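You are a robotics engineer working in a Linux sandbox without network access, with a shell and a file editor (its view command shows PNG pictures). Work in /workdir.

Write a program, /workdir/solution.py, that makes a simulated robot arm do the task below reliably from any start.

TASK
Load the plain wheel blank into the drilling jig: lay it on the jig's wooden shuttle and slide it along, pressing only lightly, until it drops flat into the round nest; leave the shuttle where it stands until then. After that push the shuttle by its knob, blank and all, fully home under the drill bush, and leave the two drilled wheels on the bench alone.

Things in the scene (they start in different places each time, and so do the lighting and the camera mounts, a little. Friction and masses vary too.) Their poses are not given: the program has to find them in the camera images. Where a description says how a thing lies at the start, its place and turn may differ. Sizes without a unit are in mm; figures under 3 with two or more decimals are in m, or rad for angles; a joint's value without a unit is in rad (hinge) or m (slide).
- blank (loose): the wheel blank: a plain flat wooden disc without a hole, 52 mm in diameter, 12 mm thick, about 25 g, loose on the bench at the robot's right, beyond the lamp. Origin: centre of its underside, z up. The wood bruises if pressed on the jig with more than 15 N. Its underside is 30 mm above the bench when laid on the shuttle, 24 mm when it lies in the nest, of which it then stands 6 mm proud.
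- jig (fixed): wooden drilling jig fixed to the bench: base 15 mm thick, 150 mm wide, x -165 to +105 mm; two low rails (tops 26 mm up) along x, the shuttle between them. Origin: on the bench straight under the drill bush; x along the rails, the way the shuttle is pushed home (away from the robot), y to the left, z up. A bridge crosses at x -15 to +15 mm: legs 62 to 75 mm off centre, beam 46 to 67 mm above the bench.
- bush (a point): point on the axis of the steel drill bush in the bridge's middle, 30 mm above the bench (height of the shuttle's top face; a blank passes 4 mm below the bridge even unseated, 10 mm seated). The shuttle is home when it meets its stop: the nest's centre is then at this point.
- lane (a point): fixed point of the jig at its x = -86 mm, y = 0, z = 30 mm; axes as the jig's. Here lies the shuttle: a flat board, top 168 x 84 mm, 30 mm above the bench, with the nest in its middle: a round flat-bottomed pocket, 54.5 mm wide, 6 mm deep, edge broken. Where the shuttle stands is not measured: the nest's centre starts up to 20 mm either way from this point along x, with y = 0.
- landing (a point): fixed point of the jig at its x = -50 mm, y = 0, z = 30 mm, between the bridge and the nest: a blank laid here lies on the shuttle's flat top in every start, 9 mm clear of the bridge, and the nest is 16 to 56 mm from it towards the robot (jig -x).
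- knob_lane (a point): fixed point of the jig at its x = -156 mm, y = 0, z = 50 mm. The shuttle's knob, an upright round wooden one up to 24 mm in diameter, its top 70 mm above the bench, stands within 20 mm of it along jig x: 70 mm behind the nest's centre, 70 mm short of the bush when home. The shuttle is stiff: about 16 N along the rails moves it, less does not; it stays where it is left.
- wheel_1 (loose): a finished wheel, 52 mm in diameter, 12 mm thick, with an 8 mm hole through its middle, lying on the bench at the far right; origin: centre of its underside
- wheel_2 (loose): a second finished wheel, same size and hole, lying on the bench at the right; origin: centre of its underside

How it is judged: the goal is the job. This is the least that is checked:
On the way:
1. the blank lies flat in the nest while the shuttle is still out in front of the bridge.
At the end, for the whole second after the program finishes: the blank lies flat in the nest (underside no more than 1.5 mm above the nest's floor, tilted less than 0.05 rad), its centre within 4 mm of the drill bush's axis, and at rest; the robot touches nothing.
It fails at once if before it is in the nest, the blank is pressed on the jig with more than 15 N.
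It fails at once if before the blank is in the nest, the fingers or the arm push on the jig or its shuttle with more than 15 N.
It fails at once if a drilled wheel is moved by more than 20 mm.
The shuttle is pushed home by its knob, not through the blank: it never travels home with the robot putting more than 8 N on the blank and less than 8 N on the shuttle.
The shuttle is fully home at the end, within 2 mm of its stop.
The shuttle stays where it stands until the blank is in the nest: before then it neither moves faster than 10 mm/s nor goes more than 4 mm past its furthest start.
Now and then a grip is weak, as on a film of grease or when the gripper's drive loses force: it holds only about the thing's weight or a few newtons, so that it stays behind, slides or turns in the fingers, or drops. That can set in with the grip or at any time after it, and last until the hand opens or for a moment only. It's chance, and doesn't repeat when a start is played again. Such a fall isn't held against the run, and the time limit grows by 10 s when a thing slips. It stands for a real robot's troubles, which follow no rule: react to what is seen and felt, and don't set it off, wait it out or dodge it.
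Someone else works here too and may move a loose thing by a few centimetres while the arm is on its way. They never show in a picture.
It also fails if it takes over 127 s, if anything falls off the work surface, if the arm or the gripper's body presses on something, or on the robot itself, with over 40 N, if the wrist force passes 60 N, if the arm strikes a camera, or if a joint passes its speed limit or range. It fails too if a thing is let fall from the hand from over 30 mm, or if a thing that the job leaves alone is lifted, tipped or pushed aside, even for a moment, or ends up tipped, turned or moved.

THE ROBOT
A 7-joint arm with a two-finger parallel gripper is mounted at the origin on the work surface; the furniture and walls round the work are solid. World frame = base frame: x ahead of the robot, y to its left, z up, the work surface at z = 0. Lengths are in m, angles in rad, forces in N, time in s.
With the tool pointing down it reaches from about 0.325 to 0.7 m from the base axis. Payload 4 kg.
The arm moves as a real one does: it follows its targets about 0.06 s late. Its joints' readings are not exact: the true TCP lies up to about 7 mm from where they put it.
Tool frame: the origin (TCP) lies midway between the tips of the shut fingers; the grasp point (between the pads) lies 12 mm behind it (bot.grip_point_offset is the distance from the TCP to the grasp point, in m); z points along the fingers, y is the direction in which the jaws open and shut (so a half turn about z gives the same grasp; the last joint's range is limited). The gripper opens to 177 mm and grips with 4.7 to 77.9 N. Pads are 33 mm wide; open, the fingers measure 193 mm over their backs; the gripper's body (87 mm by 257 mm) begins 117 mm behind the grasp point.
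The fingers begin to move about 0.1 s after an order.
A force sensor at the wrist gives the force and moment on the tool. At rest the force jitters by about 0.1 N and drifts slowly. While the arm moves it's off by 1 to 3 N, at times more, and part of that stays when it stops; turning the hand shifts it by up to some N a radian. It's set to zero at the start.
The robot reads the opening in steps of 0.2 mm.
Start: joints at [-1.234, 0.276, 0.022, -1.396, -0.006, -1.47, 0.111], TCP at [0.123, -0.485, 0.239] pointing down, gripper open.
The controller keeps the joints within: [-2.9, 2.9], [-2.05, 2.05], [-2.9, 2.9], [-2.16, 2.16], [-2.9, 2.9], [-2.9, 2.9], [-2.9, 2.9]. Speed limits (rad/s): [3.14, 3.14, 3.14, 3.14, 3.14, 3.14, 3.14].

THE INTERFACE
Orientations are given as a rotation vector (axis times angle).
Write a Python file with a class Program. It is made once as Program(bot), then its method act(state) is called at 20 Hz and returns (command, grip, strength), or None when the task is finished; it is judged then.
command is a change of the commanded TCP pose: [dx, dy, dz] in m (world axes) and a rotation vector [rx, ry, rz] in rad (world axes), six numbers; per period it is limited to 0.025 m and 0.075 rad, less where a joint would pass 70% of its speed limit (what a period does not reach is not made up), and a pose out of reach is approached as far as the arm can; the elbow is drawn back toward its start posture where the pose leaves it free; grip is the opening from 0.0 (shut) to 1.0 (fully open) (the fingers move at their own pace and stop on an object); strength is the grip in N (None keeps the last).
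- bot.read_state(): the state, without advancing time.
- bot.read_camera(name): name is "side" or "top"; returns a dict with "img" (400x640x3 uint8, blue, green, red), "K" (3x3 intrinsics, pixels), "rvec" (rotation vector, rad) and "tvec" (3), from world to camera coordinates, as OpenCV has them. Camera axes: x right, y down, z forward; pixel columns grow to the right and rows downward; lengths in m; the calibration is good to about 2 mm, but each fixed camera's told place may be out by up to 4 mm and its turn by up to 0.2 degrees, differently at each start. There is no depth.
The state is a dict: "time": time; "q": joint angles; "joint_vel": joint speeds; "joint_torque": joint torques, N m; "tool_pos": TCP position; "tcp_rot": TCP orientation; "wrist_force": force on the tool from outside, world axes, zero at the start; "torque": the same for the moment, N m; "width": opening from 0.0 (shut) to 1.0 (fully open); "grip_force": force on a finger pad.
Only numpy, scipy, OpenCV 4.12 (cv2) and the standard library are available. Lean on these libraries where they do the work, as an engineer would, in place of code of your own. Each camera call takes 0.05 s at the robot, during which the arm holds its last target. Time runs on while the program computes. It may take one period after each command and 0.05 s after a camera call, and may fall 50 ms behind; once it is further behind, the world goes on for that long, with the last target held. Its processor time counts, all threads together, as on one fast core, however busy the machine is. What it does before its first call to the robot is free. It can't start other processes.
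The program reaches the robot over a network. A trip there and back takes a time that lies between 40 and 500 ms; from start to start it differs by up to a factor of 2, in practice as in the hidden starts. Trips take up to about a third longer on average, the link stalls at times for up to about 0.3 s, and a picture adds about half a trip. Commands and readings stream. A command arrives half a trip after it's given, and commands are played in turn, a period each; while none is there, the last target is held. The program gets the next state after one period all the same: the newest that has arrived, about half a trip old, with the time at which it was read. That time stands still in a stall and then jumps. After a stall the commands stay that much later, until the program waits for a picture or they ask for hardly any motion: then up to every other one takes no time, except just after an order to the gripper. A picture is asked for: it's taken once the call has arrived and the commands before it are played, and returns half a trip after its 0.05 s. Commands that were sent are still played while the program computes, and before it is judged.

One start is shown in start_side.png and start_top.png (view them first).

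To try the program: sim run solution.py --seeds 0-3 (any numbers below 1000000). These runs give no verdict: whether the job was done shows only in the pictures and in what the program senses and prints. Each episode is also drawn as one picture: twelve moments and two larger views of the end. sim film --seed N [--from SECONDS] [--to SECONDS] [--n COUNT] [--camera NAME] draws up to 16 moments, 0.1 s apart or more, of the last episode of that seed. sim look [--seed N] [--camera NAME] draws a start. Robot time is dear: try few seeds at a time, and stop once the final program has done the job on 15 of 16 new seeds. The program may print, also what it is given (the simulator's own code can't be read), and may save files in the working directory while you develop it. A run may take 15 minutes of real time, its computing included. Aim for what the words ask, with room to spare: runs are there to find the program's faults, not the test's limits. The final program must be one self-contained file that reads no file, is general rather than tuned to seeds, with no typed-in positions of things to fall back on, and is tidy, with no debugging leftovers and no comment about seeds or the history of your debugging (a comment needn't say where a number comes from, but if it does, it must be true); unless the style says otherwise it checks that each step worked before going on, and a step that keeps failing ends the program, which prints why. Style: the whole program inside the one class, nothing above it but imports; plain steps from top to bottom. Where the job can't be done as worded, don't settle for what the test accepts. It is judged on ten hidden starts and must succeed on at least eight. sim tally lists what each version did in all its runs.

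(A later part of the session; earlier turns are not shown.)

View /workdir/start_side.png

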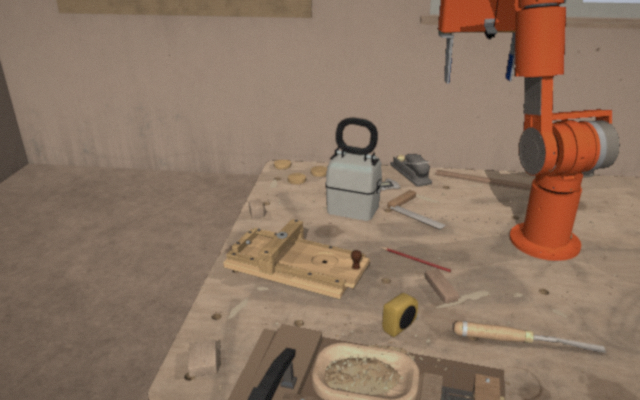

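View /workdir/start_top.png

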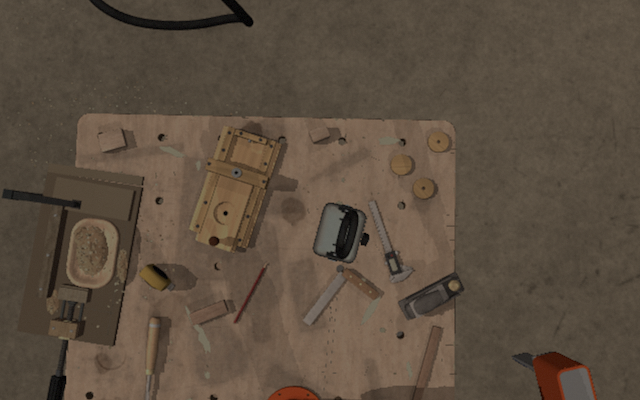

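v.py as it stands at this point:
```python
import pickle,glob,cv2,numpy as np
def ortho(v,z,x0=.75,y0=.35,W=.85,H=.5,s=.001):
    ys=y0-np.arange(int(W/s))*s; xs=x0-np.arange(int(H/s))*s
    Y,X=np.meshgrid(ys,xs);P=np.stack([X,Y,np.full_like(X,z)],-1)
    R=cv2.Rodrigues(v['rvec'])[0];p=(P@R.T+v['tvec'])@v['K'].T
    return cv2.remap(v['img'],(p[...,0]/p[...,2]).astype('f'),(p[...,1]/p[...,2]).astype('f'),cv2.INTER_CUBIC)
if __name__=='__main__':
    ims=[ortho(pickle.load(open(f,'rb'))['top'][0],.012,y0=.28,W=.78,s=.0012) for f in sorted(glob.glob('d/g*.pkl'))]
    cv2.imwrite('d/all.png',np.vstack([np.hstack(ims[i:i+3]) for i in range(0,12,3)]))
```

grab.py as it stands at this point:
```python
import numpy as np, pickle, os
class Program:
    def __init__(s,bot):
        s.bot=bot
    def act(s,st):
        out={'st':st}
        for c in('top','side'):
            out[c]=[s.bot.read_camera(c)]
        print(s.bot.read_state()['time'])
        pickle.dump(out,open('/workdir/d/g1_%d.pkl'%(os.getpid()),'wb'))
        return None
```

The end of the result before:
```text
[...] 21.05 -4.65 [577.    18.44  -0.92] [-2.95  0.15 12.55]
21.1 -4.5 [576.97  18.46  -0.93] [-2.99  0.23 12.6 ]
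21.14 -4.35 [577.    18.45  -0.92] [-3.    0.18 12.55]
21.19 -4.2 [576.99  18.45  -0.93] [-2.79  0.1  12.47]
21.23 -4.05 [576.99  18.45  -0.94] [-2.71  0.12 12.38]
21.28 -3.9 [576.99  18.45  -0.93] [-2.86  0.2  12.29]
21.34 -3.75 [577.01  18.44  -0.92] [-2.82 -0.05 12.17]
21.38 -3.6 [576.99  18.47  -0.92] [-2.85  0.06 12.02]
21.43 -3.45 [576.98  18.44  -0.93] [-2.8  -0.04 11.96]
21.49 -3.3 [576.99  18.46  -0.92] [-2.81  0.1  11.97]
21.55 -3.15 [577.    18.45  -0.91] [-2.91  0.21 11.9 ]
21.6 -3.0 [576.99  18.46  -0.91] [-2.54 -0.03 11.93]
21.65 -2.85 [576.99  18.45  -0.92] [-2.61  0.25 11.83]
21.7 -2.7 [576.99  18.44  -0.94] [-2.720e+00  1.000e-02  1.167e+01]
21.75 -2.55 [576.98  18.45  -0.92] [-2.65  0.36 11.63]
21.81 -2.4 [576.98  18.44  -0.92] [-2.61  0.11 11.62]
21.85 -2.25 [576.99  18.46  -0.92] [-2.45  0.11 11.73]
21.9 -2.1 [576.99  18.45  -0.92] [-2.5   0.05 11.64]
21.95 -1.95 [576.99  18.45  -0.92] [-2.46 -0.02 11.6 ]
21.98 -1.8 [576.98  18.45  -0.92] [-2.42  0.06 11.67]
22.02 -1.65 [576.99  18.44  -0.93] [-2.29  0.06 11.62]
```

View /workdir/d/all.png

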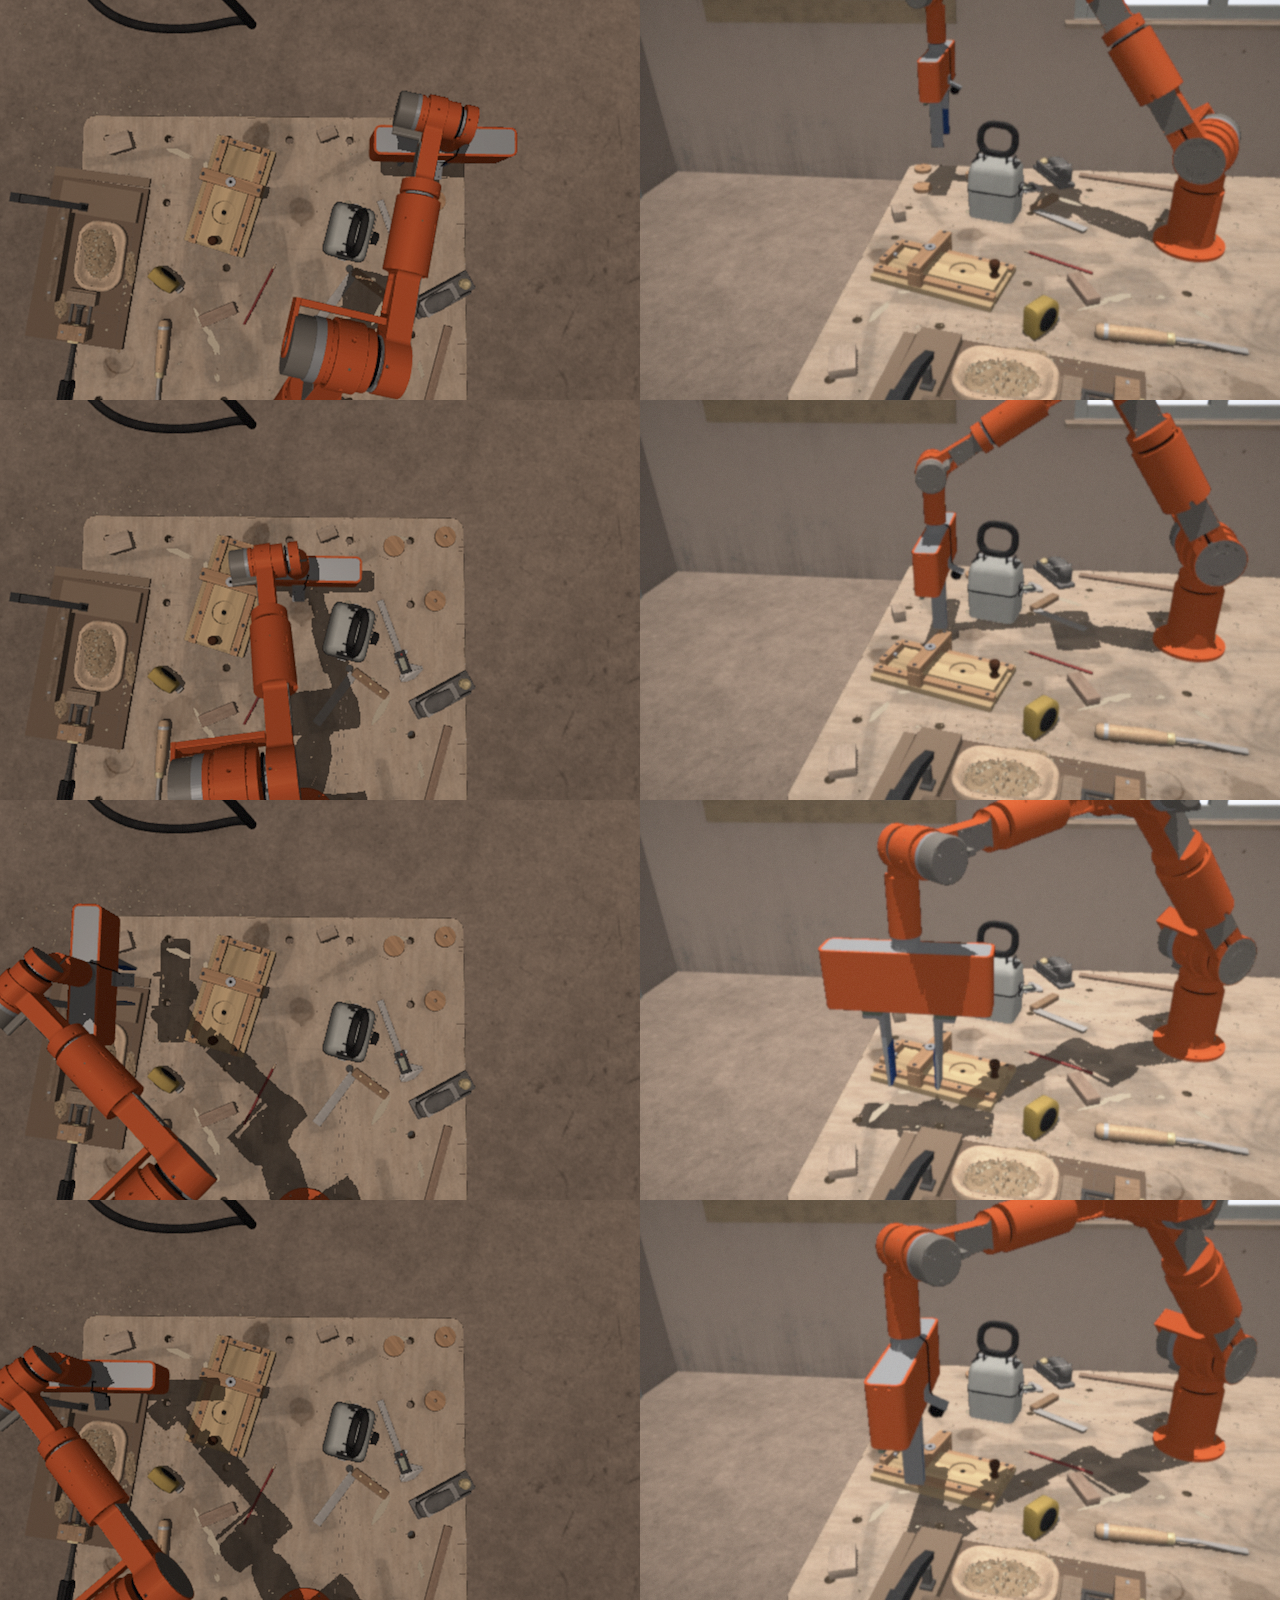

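```bash
cd /workdir; cat > p.py <<'E'
from v import *
from scipy import ndimage as ni, optimize
def proj(v,P):
    R=cv2.Rodrigues(v['rvec'])[0];p=(P@R.T+v['tvec'])@v['K'].T;return p[...,:2]/p[...,2:]
def samp(v,im,xy,z):
    p=proj(v,np.concatenate([xy,np.full(xy.shape[:-1]+(1,),z)],-1))
    return ni.map_coordinates(im,[p[...,1],p[...,0]],order=1,mode='nearest')
a=np.linspace(0,2*np.pi,32,endpoint=False);U=np.c_[np.cos(a),np.sin(a)]
ims=[]
for f in sorted(glob.glob('d/g*.pkl')):
    v=pickle.load(open(f,'rb'))['top'][0]
    L=np.log(v['img'].astype('f')+2);c=L[...,1]-L[...,0]
    G=np.stack(np.meshgrid(np.arange(.2,.75,.002),np.arange(-.5,.5,.002),indexing='ij'),-1)
    m=cv2.GaussianBlur(samp(v,c,G,.009),(0,0),1)
    sh=lambda d:np.roll(m,tuple(-np.round(d/.002).astype(int)),(0,1))
    st=np.sort([sh(u*.021)-sh(u*.031) for u in U[::2]],0)
    sc=st[:10].mean(0)
    pk=np.argwhere(sc==ni.maximum_filter(sc,15));pk=pk[np.argsort(-sc[tuple(pk.T)])][:6]
    print(f,np.median(m).round(3))
    for p in pk:
        xy=G[tuple(p)];cb=cv2.GaussianBlur(c,(0,0),.7)
        xy=optimize.minimize(lambda q:-(samp(v,cb,q+U*.0235,.007)-samp(v,cb,q+U*.0285,.007)).mean(),xy,method='Nelder-Mead',options=dict(initial_simplex=xy+np.array([[0,0],[.002,0],[0,.002]]),xatol=5e-5)).x
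        h=[]
        for ch in (L[...,1],c):
            inner=samp(v,ch,xy+np.array([0,.0015,.003])[:,None,None]*U,.012);ring=samp(v,ch,xy+np.array([.008,.011])[:,None,None]*U,.012)
            h+=[np.percentile(ring,20)-inner.min(),ring.mean()-inner.mean()]
        print('  ',xy.round(4),sc[tuple(p)].round(3),m[tuple(p)].round(2),np.round(h,3))
    ims.append(np.clip((m[::-1,::-1]-.1)*700,0,255).astype('u1'))
cv2.imwrite('d/all.png',np.vstack([np.hstack(ims[i:i+3]) for i in range(0,12,3)]))
E
python3 p.py
```

View /workdir/d/all.png

```text
d/g0_866.pkl 0.175
   [ 0.6641 -0.2153] 0.13 0.31 [ 0.007 -0.017  0.016  0.007]
   [ 0.5298 -0.315 ] 0.129 0.22 [0.303 0.193 0.139 0.111]
   [ 0.6879 -0.3417] 0.128 0.22 [0.457 0.142 0.121 0.102]
   [0.3431 0.3508] 0.113 0.6 [-0.38  -0.174  0.02   0.013]
   [0.331  0.3328] 0.073 0.6 [-0.401 -0.235 -0.    -0.   ]
   [0.6634 0.2042] 0.032 0.31 [-0.451 -0.222 -0.012 -0.04 ]
d/g0_867.pkl 0.224
   [ 0.6029 -0.3376] 0.169 0.3 [0.962 0.67  0.18  0.12 ]
   [ 0.5432 -0.2369] 0.167 0.41 [ 0.006  0.013  0.007 -0.006]
   [ 0.6914 -0.2796] 0.142 0.31 [0.937 0.564 0.186 0.127]
   [0.335  0.3614] 0.106 0.63 [-0.02  -0.023 -0.003 -0.001]
   [0.3247 0.3378] 0.049 0.62 [-0.266 -0.182  0.013  0.017]
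   [0.6646 0.2186] 0.037 0.4 [-0.236 -0.155 -0.029 -0.051]
d/g1_1013.pkl 0.189
   [ 0.6977 -0.3198] 0.161 0.26 [0.759 0.522 0.163 0.121]
   [ 0.6644 -0.222 ] 0.16 0.36 [-0.008 -0.016  0.003 -0.011]
   [ 0.6042 -0.2981] 0.158 0.25 [0.833 0.537 0.165 0.131]
   [0.3414 0.3523] 0.105 0.58 [-0.256 -0.158  0.006 -0.012]
   [0.3289 0.3348] 0.077 0.56 [-0.282 -0.169 -0.004 -0.013]
   [0.6859 0.2069] 0.037 0.35 [-0.032 -0.036 -0.033 -0.034]
d/g1_1016.pkl 0.169
   [ 0.6706 -0.3248] 0.158 0.23 [0.926 0.675 0.191 0.108]
   [ 0.5131 -0.338 ] 0.156 0.24 [0.856 0.654 0.196 0.135]
   [ 0.5908 -0.1929] 0.155 0.33 [0.031 0.035 0.01  0.005]
   [0.3323 0.3547] 0.096 0.61 [-0.022 -0.015 -0.007 -0.004]
   [0.3221 0.3302] 0.076 0.61 [-0.4   -0.292  0.019 -0.001]
   [0.6382 0.2136] 0.038 0.34 [-0.457 -0.215 -0.047 -0.045]
d/g1_947.pkl 0.187
   [ 0.5702 -0.3472] 0.169 0.28 [0.765 0.415 0.145 0.11 ]
   [ 0.6681 -0.3021] 0.168 0.26 [0.746 0.457 0.189 0.108]
   [ 0.6273 -0.1432] 0.164 0.36 [ 0.006 -0.008  0.006 -0.003]
   [0.3311 0.3335] 0.101 0.62 [-0.589 -0.321  0.016  0.012]
   [0.3421 0.3643] 0.099 0.61 [-0.046 -0.031  0.004 -0.001]
   [0.6883 0.2181] 0.04 0.36 [-0.488 -0.254 -0.019 -0.039]
d/g1_949.pkl 0.156
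   [ 0.6334 -0.1   ] 0.15 0.32 [-0.011 -0.045  0.007  0.001]
   [ 0.5712 -0.3262] 0.149 0.2 [0.508 0.156 0.169 0.142]
   [ 0.6696 -0.2963] 0.143 0.19 [0.441 0.065 0.161 0.139]
   [0.3387 0.3461] 0.105 0.59 [-0.295 -0.178  0.006 -0.007]
   [0.3273 0.3284] 0.059 0.59 [-0.341 -0.218  0.019 -0.019]
   [0.6199 0.2672] 0.042 0.31 [-0.298 -0.179 -0.006 -0.029]
d/g1_950.pkl 0.178
   [ 0.5907 -0.1643] 0.171 0.35 [0.01  0.004 0.009 0.001]
   [ 0.6341 -0.3474] 0.166 0.24 [0.597 0.236 0.179 0.151]
   [ 0.5534 -0.3369] 0.163 0.23 [0.591 0.328 0.183 0.146]
   [0.336  0.3538] 0.117 0.64 [-0.04  -0.068  0.006  0.005]
   [0.3248 0.3338] 0.064 0.63 [-0.476 -0.277  0.026  0.003]
   [0.6276 0.2632] 0.039 0.36 [-0.261 -0.173 -0.035 -0.035]
d/g1_952.pkl 0.204
   [ 0.694  -0.3352] 0.165 0.26 [1.213 0.551 0.187 0.149]
   [ 0.639  -0.1217] 0.163 0.38 [-0.009 -0.012  0.    -0.003]
   [ 0.6122 -0.3511] 0.162 0.27 [0.898 0.325 0.189 0.122]
   [0.3315 0.3582] 0.111 0.65 [-0.233 -0.078 -0.004 -0.034]
   [0.3278 0.3323] 0.074 0.63 [-0.457 -0.254  0.013  0.012]
   [ 0.7053 -0.3606] 0.04 0.22 [-0.069 -0.03   0.019  0.065]
d/g1_980.pkl 0.146
   [ 0.6468 -0.2713] 0.156 0.31 [-0.006  0.003  0.001 -0.006]
   [ 0.6499 -0.3555] 0.152 0.2 [0.622 0.376 0.18  0.135]
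   [ 0.5852 -0.3515] 0.148 0.2 [0.707 0.277 0.164 0.134]
   [0.3395 0.3491] 0.118 0.6 [-0.254 -0.152  0.009 -0.008]
   [0.3279 0.3306] 0.098 0.58 [-0.418 -0.213  0.016 -0.002]
   [0.6825 0.2759] 0.038 0.32 [-0.279 -0.163 -0.031 -0.048]
d/g1_983.pkl 0.171
   [ 0.522  -0.2555] 0.185 0.36 [0.029 0.017 0.021 0.007]
   [ 0.6676 -0.3202] 0.184 0.23 [0.596 0.31  0.215 0.157]
   [ 0.43   -0.3082] 0.184 0.23 [1.077 0.447 0.188 0.156]
   [0.3286 0.3329] 0.116 0.62 [-0.417 -0.276  0.026  0.035]
   [0.3393 0.3522] 0.112 0.63 [-0.193 -0.111  0.015  0.013]
   [0.6888 0.2069] 0.04 0.36 [-0.279 -0.166 -0.042 -0.047]
d/g1_986.pkl 0.233
   [ 0.5645 -0.3208] 0.151 0.29 [0.58  0.397 0.153 0.128]
   [ 0.66   -0.3236] 0.15 0.27 [0.592 0.255 0.179 0.143]
   [ 0.48   -0.2846] 0.148 0.39 [0.042 0.059 0.01  0.003]
   [0.3308 0.3587] 0.098 0.66 [-0.183 -0.077  0.    -0.032]
   [0.3269 0.3314] 0.08 0.65 [-0.513 -0.289  0.027  0.023]
   [0.3267 0.483 ] 0.052 0.28 [-0.005 -0.018 -0.013 -0.009]
d/g1_989.pkl 0.181
   [ 0.6082 -0.1297] 0.163 0.36 [-0.057 -0.034 -0.003 -0.003]
   [ 0.6904 -0.331 ] 0.158 0.24 [1.02  0.632 0.176 0.134]
   [ 0.5968 -0.3232] 0.155 0.25 [0.831 0.551 0.182 0.131]
   [0.3462 0.3523] 0.102 0.63 [-0.241 -0.144  0.013 -0.001]
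   [0.334  0.3338] 0.073 0.61 [-0.388 -0.24   0.017  0.007]
   [0.6225 0.1911] 0.031 0.34 [-0.121 -0.108 -0.045 -0.045]
```

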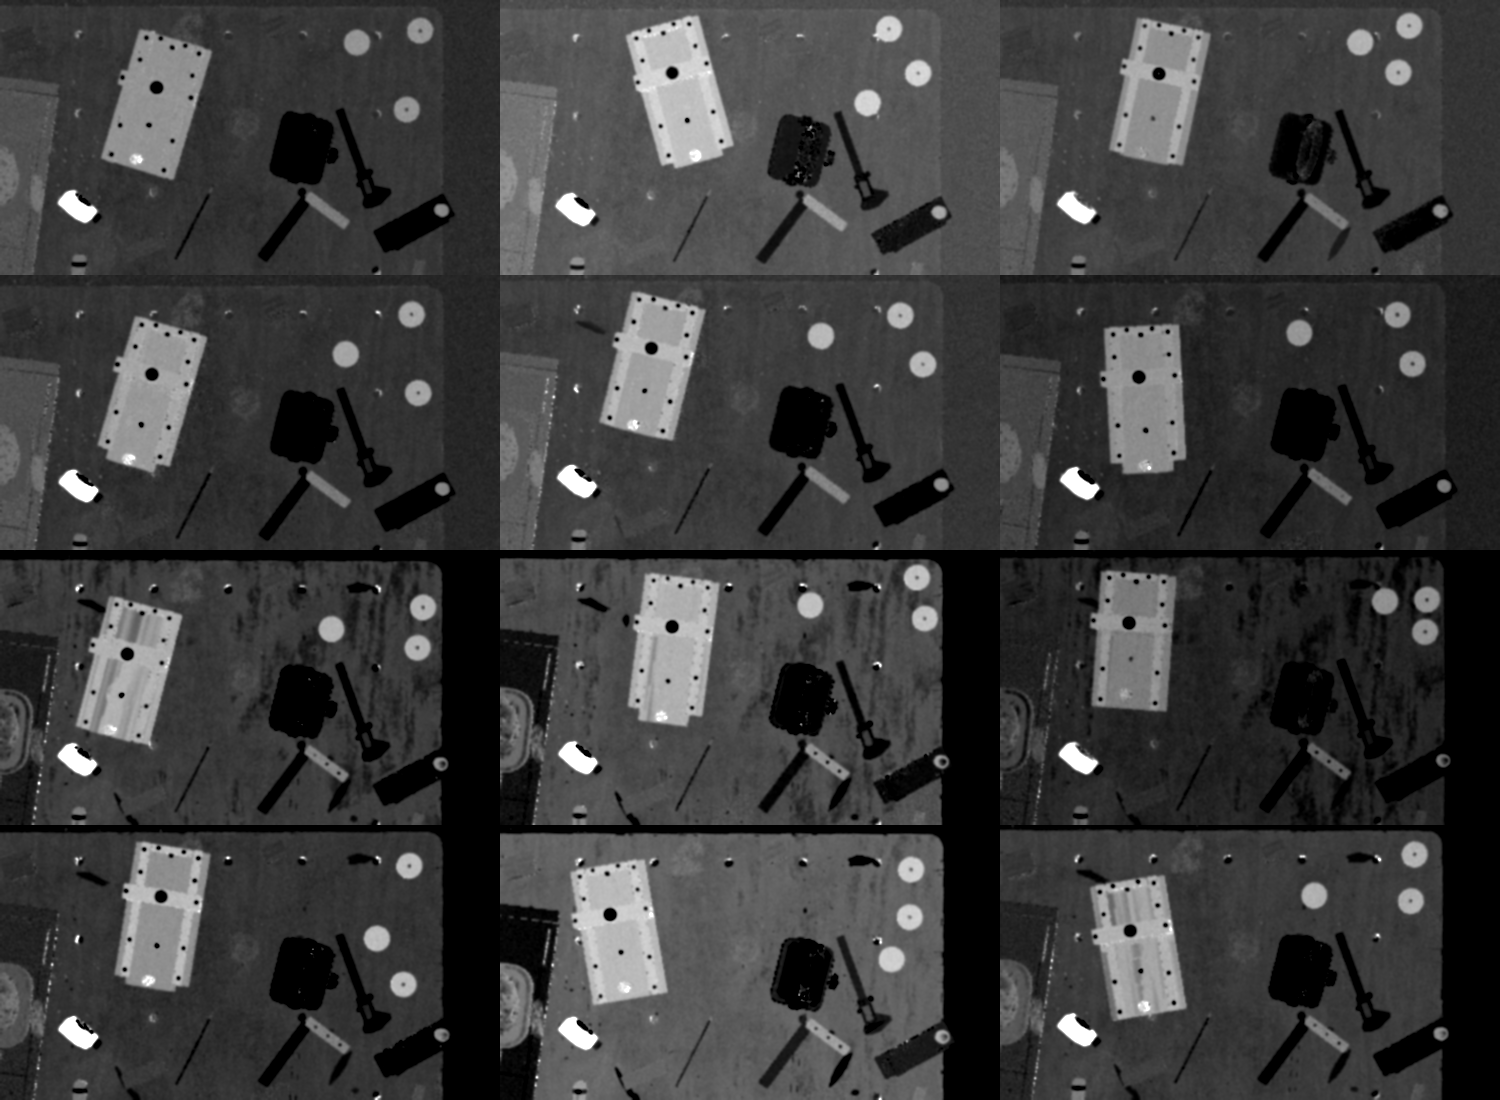

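```bash
cd /workdir; cat > solution.py <<'E'
import cv2
import numpy as np
from scipy import ndimage, optimize
from scipy.spatial.transform import Rotation


class Program:
    """Loads the wheel blank into the drilling jig and pushes the shuttle home.

    The steps are generators that yield one command per period; run() lists them.
    The hand always points down. Its yaw is the heading of the tool's x axis, so at
    the jig's yaw the jaws close across the rails.
    """

    PERIOD = 0.05
    FULL_OPENING = 0.177
    GRIP_FORCE = 12.0
    RADIUS, THICKNESS = 0.026, 0.012
    SHUTTLE_TOP, NEST_DEPTH = 0.030, 0.006
    LANDING_X, KNOB_BEHIND_NEST = -0.050, 0.070
    TRAVEL_HEIGHT = 0.15
    # Dark marks of the jig in its own frame: bush hole, bridge screws, rail screws.
    MARKS = np.array([[0, 0, 0.067], [0, 0.068, 0.067], [0, -0.068, 0.067]]
                     + [[x, y, 0.026] for x in (0.09, 0.045, -0.09, -0.15) for y in (0.054, -0.054)])
    CIRCLE = np.exp(2j * np.pi * np.arange(48) / 48).view(float).reshape(-1, 2)

    def __init__(self, bot):
        self.bot = bot
        self.state = bot.read_state()
        self.elapsed = 0.0              # how much newer this state is than the one before
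        self.opening = self.FULL_OPENING
        self.side_error = 0.0           # arm's reading minus camera's reading along jig y
        self.shuttle_z = None           # the arm's reading with its fingertips on the shuttle
        self.steps = self.run()

    def act(self, state):
        self.elapsed = np.clip(state["time"] - self.state["time"], 0, 2 * self.PERIOD)
        self.state = state
        try:
            return next(self.steps, None)
        except RuntimeError as reason:
            print("Stopped:", reason)
            return None

    # ------------------------------------------------------------------ the job

    def run(self):
        self.survey()
        blank = self.find_blank(self.empty_view)
        if blank is None:
            raise RuntimeError("no plain blank is in sight")
        blank = yield from self.look_for_blank(blank, side=-1)
        for _ in range(7):
            if self.on_shuttle(blank):
                released = yield from self.slide_to_nest(blank)
                if (yield from self.feel_seated(released)):
                    break
            else:
                if not (yield from self.pick(blank)):
                    blank = yield from self.look_for_blank(blank)
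                    continue
                released = yield from self.lay_on_shuttle()
            blank = yield from self.look_for_blank(self.pos[:2])
            self.compare_arm_with_camera(released, blank)
        else:
            raise RuntimeError("the blank could not be seated in the nest")

        knob_x = self.nest_x - self.KNOB_BEHIND_NEST
        for _ in range(3):
            yield from self.push_knob(knob_x)
            view = yield from self.look_from_aside(self.from_jig(self.LANDING_X, 0))
            knob_x = self.find_knob(view) + self.knob_bias
            gap = -self.KNOB_BEHIND_NEST - knob_x
            if gap < 0.0015:
                print(f"Done: blank seated, shuttle home (gap seen {gap * 1000:.1f} mm)")
                return
            print(f"The shuttle is {gap * 1000:.1f} mm short of home")
        raise RuntimeError("the shuttle does not go home")

    def survey(self):
        """Takes the first picture and finds the jig, the nest and the lamp in it."""
        self.empty_view = self.take_picture()
        self.lag = np.clip(self.bot.read_state()["time"] - self.state["time"], 0.35, 0.6)
        self.state = self.bot.read_state()
        self.target = self.pos.copy()
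        self.trim = np.zeros(3)         # target minus reading, averaged over recent stops
        heading = Rotation.from_rotvec(self.state["tcp_rot"]).apply([1, 0, 0])
        self.yaw = np.arctan2(heading[1], heading[0])
        self.find_jig(self.empty_view)
        self.knob_bias = self.nest_x - self.KNOB_BEHIND_NEST - self.find_knob(self.empty_view)
        self.lamp = self.find_lamp(self.empty_view)

    def look_from_aside(self, place, side=1):
        """Swings the arm out of the top camera's view of a place and takes a picture."""
        azimuth = np.arctan2(place[1], place[0]) + side * 0.33
        radius = 0.46 if side > 0 else 0.56
        yield from self.travel(radius * np.array([np.cos(azimuth), np.sin(azimuth)]), azimuth - side * 0.33)
        return self.take_picture()

    def look_for_blank(self, near, side=None):
        """Looks with the arm beside the likely place, then, if need be, on its other side."""
        side = side or (1 if near[1] > self.lamp[:, 1].mean() else -1)
        beyond_lamp = np.array([self.lamp[:, 0].max(), self.lamp[:, 1].min()])
        views = {1: self.from_jig(self.LANDING_X, 0), -1: near if near[1] < beyond_lamp[1] else beyond_lamp}
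        for turn in (side, -side):
            blank = self.find_blank((yield from self.look_from_aside(views[turn], turn)))
            if blank is not None:
                return blank
        raise RuntimeError("the blank is nowhere to be seen")

    def pick(self, blank):
        """Grips the blank just above whatever it lies on and lifts it."""
        floor = self.SHUTTLE_TOP if self.over_jig(blank) else 0.0
        self.opening = 0.082
        yield from self.travel(blank, self.grasp_yaw(blank))
        yield from self.glide([[*blank, floor + 0.024]], speed=0.2)
        contact = yield from self.touch_down(-0.010, lead=0.0016 if floor else 0.003)
        if contact is None:
            raise RuntimeError("the bench was not felt")
        yield from self.shift([*self.pos[:2], contact + 0.002])
        if (yield from self.close_on_blank()):
            yield from self.glide([self.pos + [0, 0, 0.025]], speed=0.08)
            yield from self.rest()
            if self.holding():
                return True
        print("The blank is not in the hand")
        yield from self.set_opening(0.082)
        return False

    def lay_on_shuttle(self):
        """Lays the blank at the landing and returns where the hand let go (None if it was lost)."""
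        clear_of_bridge = self.from_jig(self.LANDING_X - 0.012, self.side_error)
        landing = self.from_jig(self.LANDING_X, self.side_error)
        yield from self.travel(clear_of_bridge, self.jig_yaw, abort=lambda: not self.holding())
        if self.holding():
            yield from self.glide([[*clear_of_bridge, 0.065], [*landing, 0.047]], speed=0.1)
            yield from self.touch_down(self.SHUTTLE_TOP - 0.012)
        released = self.pos.copy() if self.holding() else None
        if released is None:
            print("The blank was lost on the way")
        yield from self.set_opening(0.070)
        return released

    def slide_to_nest(self, blank):
        """Centres the lying blank between the rails, slides it to the nest and lets it sink in."""
        blank_x = self.to_jig(blank)[0]
        grip_x = min(blank_x, self.LANDING_X + 0.006)
        start = self.from_jig(grip_x, self.side_error)
        self.opening = min(0.066 + 2 * abs(self.to_jig(blank)[1]), 0.11)
        yield from self.travel(start, self.jig_yaw)
        if self.shuttle_z is None or abs(self.shuttle_z - self.SHUTTLE_TOP) > 0.008:
            yield from self.glide([[*start, self.SHUTTLE_TOP + 0.016]], speed=0.15)
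            self.shuttle_z = yield from self.touch_down(self.SHUTTLE_TOP - 0.012)
            if self.shuttle_z is None:
                raise RuntimeError("the shuttle was not felt")
        else:
            yield from self.glide([[*start, self.shuttle_z + 0.016]], speed=0.15)
            yield from self.touch_down(self.shuttle_z + 0.005)
        yield from self.shift([*start, self.shuttle_z + 0.005])
        tare = self.force.copy()
        if not (yield from self.close_on_blank()):
            print("The blank is not between the fingers")
            yield from self.set_opening(0.070)
            return None

        goal = self.from_jig(self.to_jig(self.pos)[0] + self.nest_x - blank_x, self.side_error)
        deadline = self.state["time"] + np.linalg.norm(goal - self.pos[:2]) / 0.010 + 6
        while self.holding() and self.state["time"] < deadline:
            load = self.force - tare
            error = self.jig_axes @ (goal - self.pos[:2])
            if np.abs(error).max() < 0.0004 or np.linalg.norm(load[:2]) > 7:
                break
            along = np.clip(error * 0.45 / self.lag, -0.010, 0.010) @ self.jig_axes
            yield self.creep([*along, np.clip((load[2] - 2.0) * 0.0003, -0.001, 0.003)])
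        yield from self.touch_down(self.shuttle_z - 0.002, tare=tare[2], threshold=4.0)
        released = self.pos.copy() if self.holding() else None
        yield from self.set_opening(0.064)
        return released

    def feel_seated(self, released):
        """Taps the nest with shut fingers: only a blank lying flat in it stands 6 mm proud."""
        if released is None:
            return False
        yield from self.glide([[*released[:2], self.shuttle_z + 0.019]], speed=0.08)
        yield from self.rest()
        yield from self.set_opening(0.010)
        contact = yield from self.touch_down(self.shuttle_z + 0.003)
        seated = contact is not None and abs(contact - self.shuttle_z - self.THICKNESS + self.NEST_DEPTH) < 0.0013
        if not seated:
            print("The blank is not flat in the nest yet")
        return seated

    def compare_arm_with_camera(self, released, blank):
        """The jaws centre the blank, so where it is seen shows the arm's error across the rails."""
        if released is not None and self.on_shuttle(blank):
            along, across = self.to_jig(released) - self.to_jig(blank)
            if abs(along) < 0.02 and abs(across) < 0.014:
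                self.side_error = across

    def push_knob(self, knob_x):
        """Pushes the knob from behind with shut fingers until the stop is felt."""
        self.opening = 0.0
        behind = self.from_jig(knob_x - 0.043, self.side_error)
        height = self.shuttle_z + 0.014
        yield from self.travel(behind, self.jig_yaw, height=0.10)
        yield from self.glide([[*behind, height]], speed=0.08)
        yield from self.rest()
        tare = self.force.copy()
        home_x = -self.KNOB_BEHIND_NEST - 0.016    # replaced once the knob is felt
        met_knob, sliding_forces = False, [16.0]
        deadline = self.state["time"] + 18
        while self.state["time"] < deadline:
            x, y = self.to_jig(self.pos)
            push = self.jig_axes[0] @ (tare - self.force)[:2]
            if not met_knob and push > 8:
                met_knob, home_x = True, x - knob_x - self.KNOB_BEHIND_NEST
            if met_knob and home_x - x > 0.004 and push > 12:
                sliding_forces.append(push)
            if push > min(np.median(sliding_forces) + 9, 34) and home_x - x < 0.004 or push > 38 or x > home_x + 0.006:
                break
            speed = np.clip((home_x - x) * 0.35 / self.lag, 0.0015, 0.025) if met_knob else 0.010
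            yield self.creep([*np.array([speed, self.side_error - y]) @ self.jig_axes, height - self.pos[2]])
        yield from self.glide([[*self.pos[:2] - 0.012 * self.jig_axes[0], height]], speed=0.05)
        yield from self.rest()

    def grasp_yaw(self, blank):
        """The yaw that keeps the hand's body off the lamp and the fingers off their neighbours."""
        low = [wheel + self.RADIUS * self.CIRCLE for wheel in self.wheels]
        low.append(self.from_jig(self.nest_x - self.KNOB_BEHIND_NEST, 0) + 0.012 * self.CIRCLE)
        low += [self.from_jig(x, y)[None] for x in (-0.015, 0.015) for y in np.linspace(-0.075, 0.075, 20)]
        if not self.over_jig(blank):
            low += [self.from_jig(x, y)[None] for y in (-0.075, 0.075) for x in np.linspace(-0.165, 0.105, 30)]
        low = np.vstack(low + [self.lamp])

        def clearance(points, yaw, centre, half_size):
            local = (points - blank) @ self.axes(yaw).T
            return np.linalg.norm(np.maximum(np.abs(local - centre) - half_size, 0), axis=1).min()

        def merit(yaw):
            body = clearance(self.lamp, yaw, [0, 0], [0.044, 0.129])
            wrist_camera = clearance(self.lamp, yaw, [-0.06, 0], [0.035, 0.03])
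            fingers = clearance(low, yaw, [0, 0], [0.017, 0.050])
            return min(body / 0.035, wrist_camera / 0.025, fingers / 0.025, 1) - 0.05 * abs(yaw - self.jig_yaw)

        return max(np.arctan2(blank[1], blank[0]) + np.arange(-2.2, 2.2, 0.05), key=merit)

    # ------------------------------------------------------------------ moving

    @property
    def pos(self):
        return np.asarray(self.state["tool_pos"])

    @property
    def force(self):
        return np.asarray(self.state["wrist_force"])

    def holding(self):
        return abs(self.state["width"] * self.FULL_OPENING - 2 * self.RADIUS) < 0.003

    def command(self, target, yaw=None):
        yaw = self.yaw if yaw is None else yaw
        change = np.r_[target - self.target, 0, 0, yaw - self.yaw]
        self.target, self.yaw = np.array(target), yaw
        return change, self.opening / self.FULL_OPENING, self.GRIP_FORCE

    def creep(self, velocity):
        """One period of a sensor-guided move; it pauses while no new readings arrive."""
        return self.command(self.target + np.asarray(velocity) * self.elapsed)

    def wait(self, seconds):
        end = self.state["time"] + seconds
        while self.state["time"] < end:
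            yield self.command(self.target)

    def rest(self):
        """Waits until the commands on their way have been played and the arm stands still."""
        yield from self.wait(self.lag - 0.1)
        for _ in range(12):
            before = self.pos
            yield from self.wait(0.12)
            if np.linalg.norm(self.pos - before) < 0.00015:
                break

    def set_opening(self, opening):
        self.opening = opening
        yield from self.wait(self.lag + 0.15)
        for _ in range(20):
            before = self.state["width"]
            yield from self.wait(0.12)
            if abs(self.state["width"] - before) < 0.002:
                break

    def close_on_blank(self):
        yield from self.set_opening(0.0)
        return self.holding()

    def glide(self, points, yaw=None, speed=0.3, abort=lambda: False):
        """Follows a polyline with rounded corners, turning only while it is at its highest."""
        path = np.vstack([self.target, np.asarray(points) + self.trim])
        turn = 0.0 if yaw is None else yaw - self.yaw
        lengths = np.linalg.norm(np.diff(path, axis=0), axis=1) + 1e-6
        level = lengths * (np.abs(np.diff(path[:, 2])) < 0.001) + 1e-9
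        yaws = self.yaw + turn * np.r_[0, np.cumsum(level)] / level.sum()
        times = np.r_[0, np.cumsum(np.maximum(lengths / speed, np.abs(np.diff(yaws)) / 1.1))]
        ticks = np.arange(-0.2, times[-1] + 0.3, self.PERIOD)
        poses = np.column_stack([np.interp(ticks, times, column) for column in (*path.T, yaws)])
        for pose in ndimage.gaussian_filter1d(poses, 2.0, axis=0, mode="nearest", truncate=2):
            if abort():
                return
            yield self.command(pose[:3], pose[3])

    def travel(self, place, yaw, height=TRAVEL_HEIGHT, abort=lambda: False):
        """Rises, then goes to above a place, round the far side of the lamp if that lies between."""
        here = (self.target - self.trim)[:2]
        far_side = self.lamp[:, 0].max() + 0.085
        ends = (self.lamp[:, 1].min() - 0.05, self.lamp[:, 1].max() + 0.05)
        between = [y for y in ends if min(here[1], place[1]) < y < max(here[1], place[1])]
        detour = [[far_side, y] for y in sorted(between, key=lambda y: abs(y - here[1]))]
        yield from self.glide([[*point, height] for point in (here, *detour, place)], yaw, abort=abort)

    def shift(self, goal):
        """A small exact move: goes there, then takes up what the joints' friction leaves over."""
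        yield from self.glide([goal], speed=0.05)
        for _ in range(4):
            yield from self.rest()
            error = goal - self.pos
            if np.abs(error).max() < 0.0007:
                break
            yield self.command(self.target + 1.2 * error)

    def touch_down(self, lowest, lead=0.0016, tare=None, threshold=2.0):
        """Sinks until something is felt and returns that height (None if nothing is, down to lowest).

        The target never runs far ahead of the newest reading, which bounds the
        force however late the readings are.
        """
        yield from self.rest()
        offset = self.target - self.pos
        if tare is None:
            tare = self.force[2]
            self.trim = (self.trim + offset) / 2
        while self.pos[2] > lowest:
            if self.force[2] - tare > threshold:
                yield from self.rest()
                if self.force[2] - tare > threshold:
                    return self.pos[2]
            room = self.target[2] - (self.pos[2] + offset[2] - lead)
            yield self.command(self.target - [0, 0, np.clip(room, 0.0008 * self.elapsed, lead / 6)])
        return None

    # ------------------------------------------------------------------ geometry

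    @staticmethod
    def axes(yaw):
        return np.array([[np.cos(yaw), np.sin(yaw)], [-np.sin(yaw), np.cos(yaw)]])

    def from_jig(self, x, y):
        return self.jig_origin + np.array([x, y]) @ self.jig_axes

    def to_jig(self, point):
        return (point[..., :2] - self.jig_origin) @ self.jig_axes.T

    def over_jig(self, point):
        x, y = self.to_jig(point)
        return -0.175 < x < 0.105 and abs(y) < 0.075

    def on_shuttle(self, point):
        x, y = self.to_jig(point)
        return self.nest_x - 0.035 < x < -0.028 and abs(y) < 0.020

    @staticmethod
    def grid(xs, ys):
        return np.stack(np.meshgrid(xs, ys, indexing="ij"), axis=-1)

    @staticmethod
    def project(view, xy, z):
        points = np.concatenate([xy, np.broadcast_to(z, xy.shape[:-1])[..., None]], axis=-1)
        pixels = (points @ view["R"].T + view["tvec"]) @ view["K"].T
        return pixels[..., :2] / pixels[..., 2:]

    @staticmethod
    def back_project(view, pixels, z):
        eye = -view["R"].T @ view["tvec"]
        rays = np.c_[pixels, np.ones(len(pixels))] @ np.linalg.inv(view["K"]).T @ view["R"]
        return (eye + rays * (z - eye[2]) / rays[:, 2:])[:, :2]

    def sample(self, view, image, xy, z):
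        """An image's values at points of the level plane at height z."""
        pixels = self.project(view, xy, z)
        return ndimage.map_coordinates(image, [pixels[..., 1], pixels[..., 0]], order=1, mode="nearest")

    # ------------------------------------------------------------------ seeing

    def take_picture(self):
        view = dict(self.bot.read_camera("top"))
        view["R"] = cv2.Rodrigues(np.asarray(view["rvec"], float))[0]
        view["log"] = np.log(view["img"].astype(np.float32) + 2)
        # Green over blue: unchanged by shadows, and by red clipping in bright light.
        view["yellow"] = view["log"][..., 1] - view["log"][..., 0]
        return view

    def find_jig(self, view):
        """Fits the jig's marks to the picture's dark spots, then finds the nest's centre mark."""
        green = np.ascontiguousarray(view["img"][..., 1])
        dark = cv2.GaussianBlur(1 - green / (cv2.medianBlur(green, 9) + 1.0), (0, 0), 0.9)
        peaks = (dark == ndimage.maximum_filter(dark, 5)) & (dark > 0.2)
        row, col = np.nonzero(np.pad(peaks[1:-1, 1:-1], 1))
        darkness = dark[row, col]

        def vertex(before, after):
            return 0.5 * (before - after) / (before + after - 2 * darkness - 1e-9)

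        spots = np.c_[col + vertex(dark[row, col - 1], dark[row, col + 1]),
                      row + vertex(dark[row - 1, col], dark[row + 1, col])]

        def marks(pose):
            return self.project(view, pose[:2] + self.MARKS[:, :2] @ self.axes(pose[2]), self.MARKS[:, 2])

        # Each pair of spots half a bridge apart proposes a pose.
        high = self.back_project(view, spots, self.MARKS[0, 2])
        apart = high[None] - high[:, None]
        pairs = np.argwhere((np.abs(np.linalg.norm(apart, axis=2) - self.MARKS[1, 1]) < 0.003) & (apart[..., 1] > 0))
        poses = [np.r_[high[i], np.arctan2(-apart[i, j, 0], apart[i, j, 1])] for i, j in pairs]
        if not poses:
            raise RuntimeError("the jig is not in sight")
        pixels = np.array([marks(pose) for pose in poses])
        fit = ndimage.map_coordinates(np.clip(dark, 0, 0.35), [pixels[..., 1], pixels[..., 0]], order=1)
        pose = poses[np.argmax(fit.sum(axis=1))]
        nearest = spots[np.linalg.norm(marks(pose)[:, None] - spots, axis=2).argmin(axis=1)]
        pose = optimize.least_squares(lambda p: (marks(p) - nearest).ravel(), pose, loss="cauchy", f_scale=0.3).x
        if (np.linalg.norm(marks(pose) - nearest, axis=1) < 0.8).sum() < 8:
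            raise RuntimeError("the jig's screws were not recognised")
        self.jig_origin, self.jig_yaw, self.jig_axes = pose[:2], pose[2], self.axes(pose[2])

        x, y = self.to_jig(self.back_project(view, spots, self.SHUTTLE_TOP - self.NEST_DEPTH)).T
        in_lane = (np.abs(x + 0.086) < 0.024) & (np.abs(y) < 0.003)
        if not in_lane.any():
            raise RuntimeError("the nest is not in sight")
        self.nest_x = x[np.argmax(darkness * in_lane)]

    def find_knob(self, view):
        """Jig x of the knob's dark red head."""
        redness = cv2.GaussianBlur(view["log"][..., 2] - view["log"][..., 1], (0, 0), 0.7)
        lane = np.array([self.from_jig(x, 0) for x in np.arange(-0.182, -0.060, 0.0002)])[:, None]
        contrast = (self.sample(view, redness, lane + 0.009 * self.CIRCLE, 0.058)
                    - self.sample(view, redness, lane + 0.015 * self.CIRCLE, 0.058)).mean(axis=1)
        if contrast.max() < 0.1:
            raise RuntimeError("the knob is not in sight")
        return self.to_jig(lane[contrast.argmax(), 0])[0]

    def find_lamp(self, view):
        """Outline of the lamp: the largest grey or black thing in the middle of the arm's reach."""
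        places = self.grid(np.arange(0.33, 0.67, 0.003), np.arange(-0.33, 0.33, 0.003))
        warmth = self.sample(view, cv2.GaussianBlur(view["log"][..., 2] - view["log"][..., 0], (0, 0), 1.5), places, 0.10)
        grey = ndimage.binary_fill_holes(ndimage.binary_closing(warmth < 0.55 * np.median(warmth), iterations=2))
        labels, count = ndimage.label(ndimage.binary_opening(grey, np.ones((9, 9))))
        if count == 0:
            raise RuntimeError("the lamp is not in sight")
        lamp = labels == 1 + np.argmax(np.bincount(labels.ravel())[1:])
        return places[lamp & ~ndimage.binary_erosion(lamp)]

    def find_blank(self, view):
        """The blank's centre, on the bench or else on the jig (None if it is not seen)."""
        blank = self.find_blank_on_bench(view)
        if blank is None and view is not self.empty_view:
            blank = self.find_blank_on_jig(view)
        return blank

    def find_blank_on_bench(self, view):
        """Finds the discs, yellower than the bench all round; notes those with a hole as wheels."""
        cell = 0.003
        places = self.grid(np.arange(0.25, 0.76, cell), np.arange(-0.48, 0.42, cell))
        yellow = cv2.GaussianBlur(view["yellow"], (0, 0), 0.7)
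        plan = self.sample(view, yellow, places, 0.008)

        def shifted(offset):
            return np.roll(plan, -np.round(offset / cell).astype(int), axis=(0, 1))

        steps = np.sort([shifted(0.020 * ray) - shifted(0.032 * ray) for ray in self.CIRCLE[::3]], axis=0)
        score = steps[2:10].mean(axis=0)
        blanks, self.wheels = [], []
        for centre in places[(score == ndimage.maximum_filter(score, 13)) & (score > 0.07)]:
            def ring(radius, at):
                return self.sample(view, yellow, at[..., None, :] + radius * self.CIRCLE, 0.008)

            nearby = centre + self.grid(*[np.arange(-0.006, 0.0061, 0.0005)] * 2).reshape(-1, 2)
            centre = nearby[(ring(0.0235, nearby) - ring(0.0285, nearby)).mean(axis=1).argmax()]
            face = np.r_[ring(0.010, centre), ring(0.019, centre)]
            red = self.sample(view, view["log"][..., 2] - view["log"][..., 1], centre + 0.015 * self.CIRCLE, 0.008)
            if not 0.09 < face.mean() - np.median(plan) < 0.27 or face.std() > 0.04 or red.mean() > 0.5:
                continue
            if face.mean() - min(ring(0.001, centre).mean(), ring(0.003, centre).mean()) > 0.05:
                self.wheels.append(centre)
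            else:
                blanks.append((face.std(), centre))
        return min(blanks, key=lambda found: found[0])[1] if blanks else None

    def find_blank_on_jig(self, view):
        """Finds a round edge of the blank's size that the empty jig did not show."""
        top = self.SHUTTLE_TOP + self.THICKNESS
        change = cv2.GaussianBlur(view["log"] - self.empty_view["log"], (0, 0), 0.6)

        def edge(centres):
            rim = centres[:, None] + self.RADIUS * self.CIRCLE
            steps = [self.sample(view, change[..., c], rim - 0.002 * self.CIRCLE, top)
                     - self.sample(view, change[..., c], rim + 0.002 * self.CIRCLE, top) for c in range(3)]
            return np.sqrt(np.linalg.norm(steps, axis=0)).mean(axis=1)

        centres = self.jig_origin + self.grid(np.arange(-0.16, -0.02, 0.002), np.arange(-0.03, 0.03, 0.002)).reshape(-1, 2) @ self.jig_axes
        centres = centres[edge(centres).argmax()] + self.grid(*[np.arange(-0.002, 0.0021, 0.0002)] * 2).reshape(-1, 2)
        return centres[edge(centres).argmax()]
E
cat > mkdev.py <<'E'
import sys
src=open('/workdir/solution.py').read().replace('class Program:','class Base:')
extra=open(sys.argv[1]).read() if len(sys.argv)>1 else ''
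open('/workdir/dev.py','w').write(src+'''
import pickle,os,time,inspect
class Program(Base):
    def __init__(s,bot):
        s.log=[];s.pics=[];s.last=None
        super().__init__(bot)
    def take_picture(s):
        v=super().take_picture();s.pics.append(dict(img=v['img'],K=v['K'],rvec=v['rvec'],tvec=v['tvec'],t=s.state['time'],side=None));return v
    def find_blank(s,v):
        t=time.process_time();b=super().find_blank(v);print('   blank',None if b is None else (b.round(4),(s.to_jig(b)*1000).round(1)),'nest',round(s.nest_x*1000,1),'wheels',np.round(s.wheels,3).tolist(),'cpu %.2f'%(time.process_time()-t));return b
    def act(s,st):
        r=super().act(st)
        g=s.steps;n=[]
        while g is not None and getattr(g,'gi_frame',None) is not None: n.append(g.gi_code.co_name);g=g.gi_yieldfrom
        s.log.append((n,s.target.copy(),st))
        if n[1:2]!=s.last:
            s.last=n[1:2];print('%.1f'%st['time'],s.last,(s.to_jig(s.pos)*1000).round(1),round(s.pos[2]*1000,1),'side %.1f'%(s.side_error*1000),'sz',s.shuttle_z and round(s.shuttle_z*1000,1),'w %.1f'%(st['width']*177))
        if r is None:
            name='/workdir/d/r_%d_%d.pkl'%(s.jig_origin[0]*1e3,s.jig_origin[1]*1e3);print(name,'lag',s.lag)
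            pickle.dump(dict(log=s.log,pics=s.pics,o=s.jig_origin,yaw=s.jig_yaw,nest=s.nest_x),open(name,'wb'))
        return r
'''+extra)
E
cat > t.py <<'E'
import pickle,glob,time,numpy as np,cv2
from solution import Program
class Bot:
    def __init__(s,v,st=None):s.v=v;s.st=st or dict(time=0,tool_pos=np.zeros(3),tcp_rot=[3.14,0,0])
    def read_state(s):return s.st
    def read_camera(s,n):return s.v
if __name__=='__main__':
  for f in sorted(glob.glob('d/g*.pkl')):
    o=pickle.load(open(f,'rb'));p=Program(Bot(o['top'][0],o['st']));t=time.time();p.survey();t1=time.time();b=p.find_blank(p.empty_view)
    print(f,p.jig_origin.round(3),round(p.jig_yaw,3),round(p.nest_x,4),'kb %.1f'%(p.knob_bias*1e3),p.lamp.min(0).round(3),p.lamp.max(0).round(3),b.round(3),len(p.wheels),'yaw %.2f'%p.grasp_yaw(b),'%.2f %.2f'%(t1-t,time.time()-t1))
E
python3 t.py
```

```text
d/g0_866.pkl [0.569 0.177] -0.292 -0.0737 kb -0.5 [ 0.39 -0.15] [ 0.513 -0.045] [ 0.664 -0.215] 2 yaw -0.31 0.05 0.04
d/g0_867.pkl [0.597 0.147] 0.268 -0.0933 kb 0.3 [ 0.387 -0.147] [ 0.507 -0.045] [ 0.543 -0.236] 2 yaw 1.49 0.04 0.05
d/g1_1013.pkl [0.594 0.172] -0.213 -0.0853 kb -0.1 [ 0.408 -0.099] [ 0.504 -0.051] [ 0.664 -0.222] 2 yaw 0.13 0.04 0.04
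d/g1_1016.pkl [0.545 0.186] -0.284 -0.1 kb -0.4 [ 0.384 -0.156] [ 0.504 -0.048] [ 0.591 -0.192] 2 yaw -1.17 0.04 0.05
d/g1_947.pkl [0.596 0.187] -0.245 -0.082 kb -0.2 [ 0.393 -0.15 ] [ 0.513 -0.045] [ 0.627 -0.143] 2 yaw -0.77 0.06 0.05
d/g1_949.pkl [0.541 0.211] 0.052 -0.1023 kb -0.3 [ 0.387 -0.159] [ 0.51  -0.051] [ 0.633 -0.1  ] 2 yaw 0.04 0.06 0.06
d/g1_950.pkl [0.537 0.233] -0.255 -0.0811 kb -0.3 [ 0.384 -0.153] [ 0.507 -0.051] [ 0.591 -0.164] 2 yaw -1.12 0.05 0.04
d/g1_952.pkl [0.588 0.147] -0.13 -0.1034 kb -1.0 [ 0.39  -0.147] [ 0.51  -0.057] [ 0.639 -0.121] 2 yaw -0.14 0.05 0.05
d/g1_980.pkl [0.596 0.229] -0.073 -0.0665 kb 0.5 [ 0.405 -0.105] [ 0.51  -0.054] [ 0.647 -0.271] 2 yaw 1.00 0.06 0.05
d/g1_983.pkl [0.599 0.169] -0.16 -0.0936 kb -0.4 [ 0.387 -0.156] [ 0.516 -0.045] [ 0.522 -0.255] 2 yaw 1.40 0.07 0.05
d/g1_986.pkl [0.564 0.266] 0.172 -0.071 kb 0.2 [ 0.387 -0.147] [ 0.513 -0.057] [ 0.48  -0.284] 2 yaw -0.69 0.05 0.05
d/g1_989.pkl [0.533 0.227] 0.166 -0.0771 kb 0.1 [ 0.393 -0.156] [ 0.519 -0.045] [ 0.608 -0.129] 2 yaw 0.49 0.05 0.04
```

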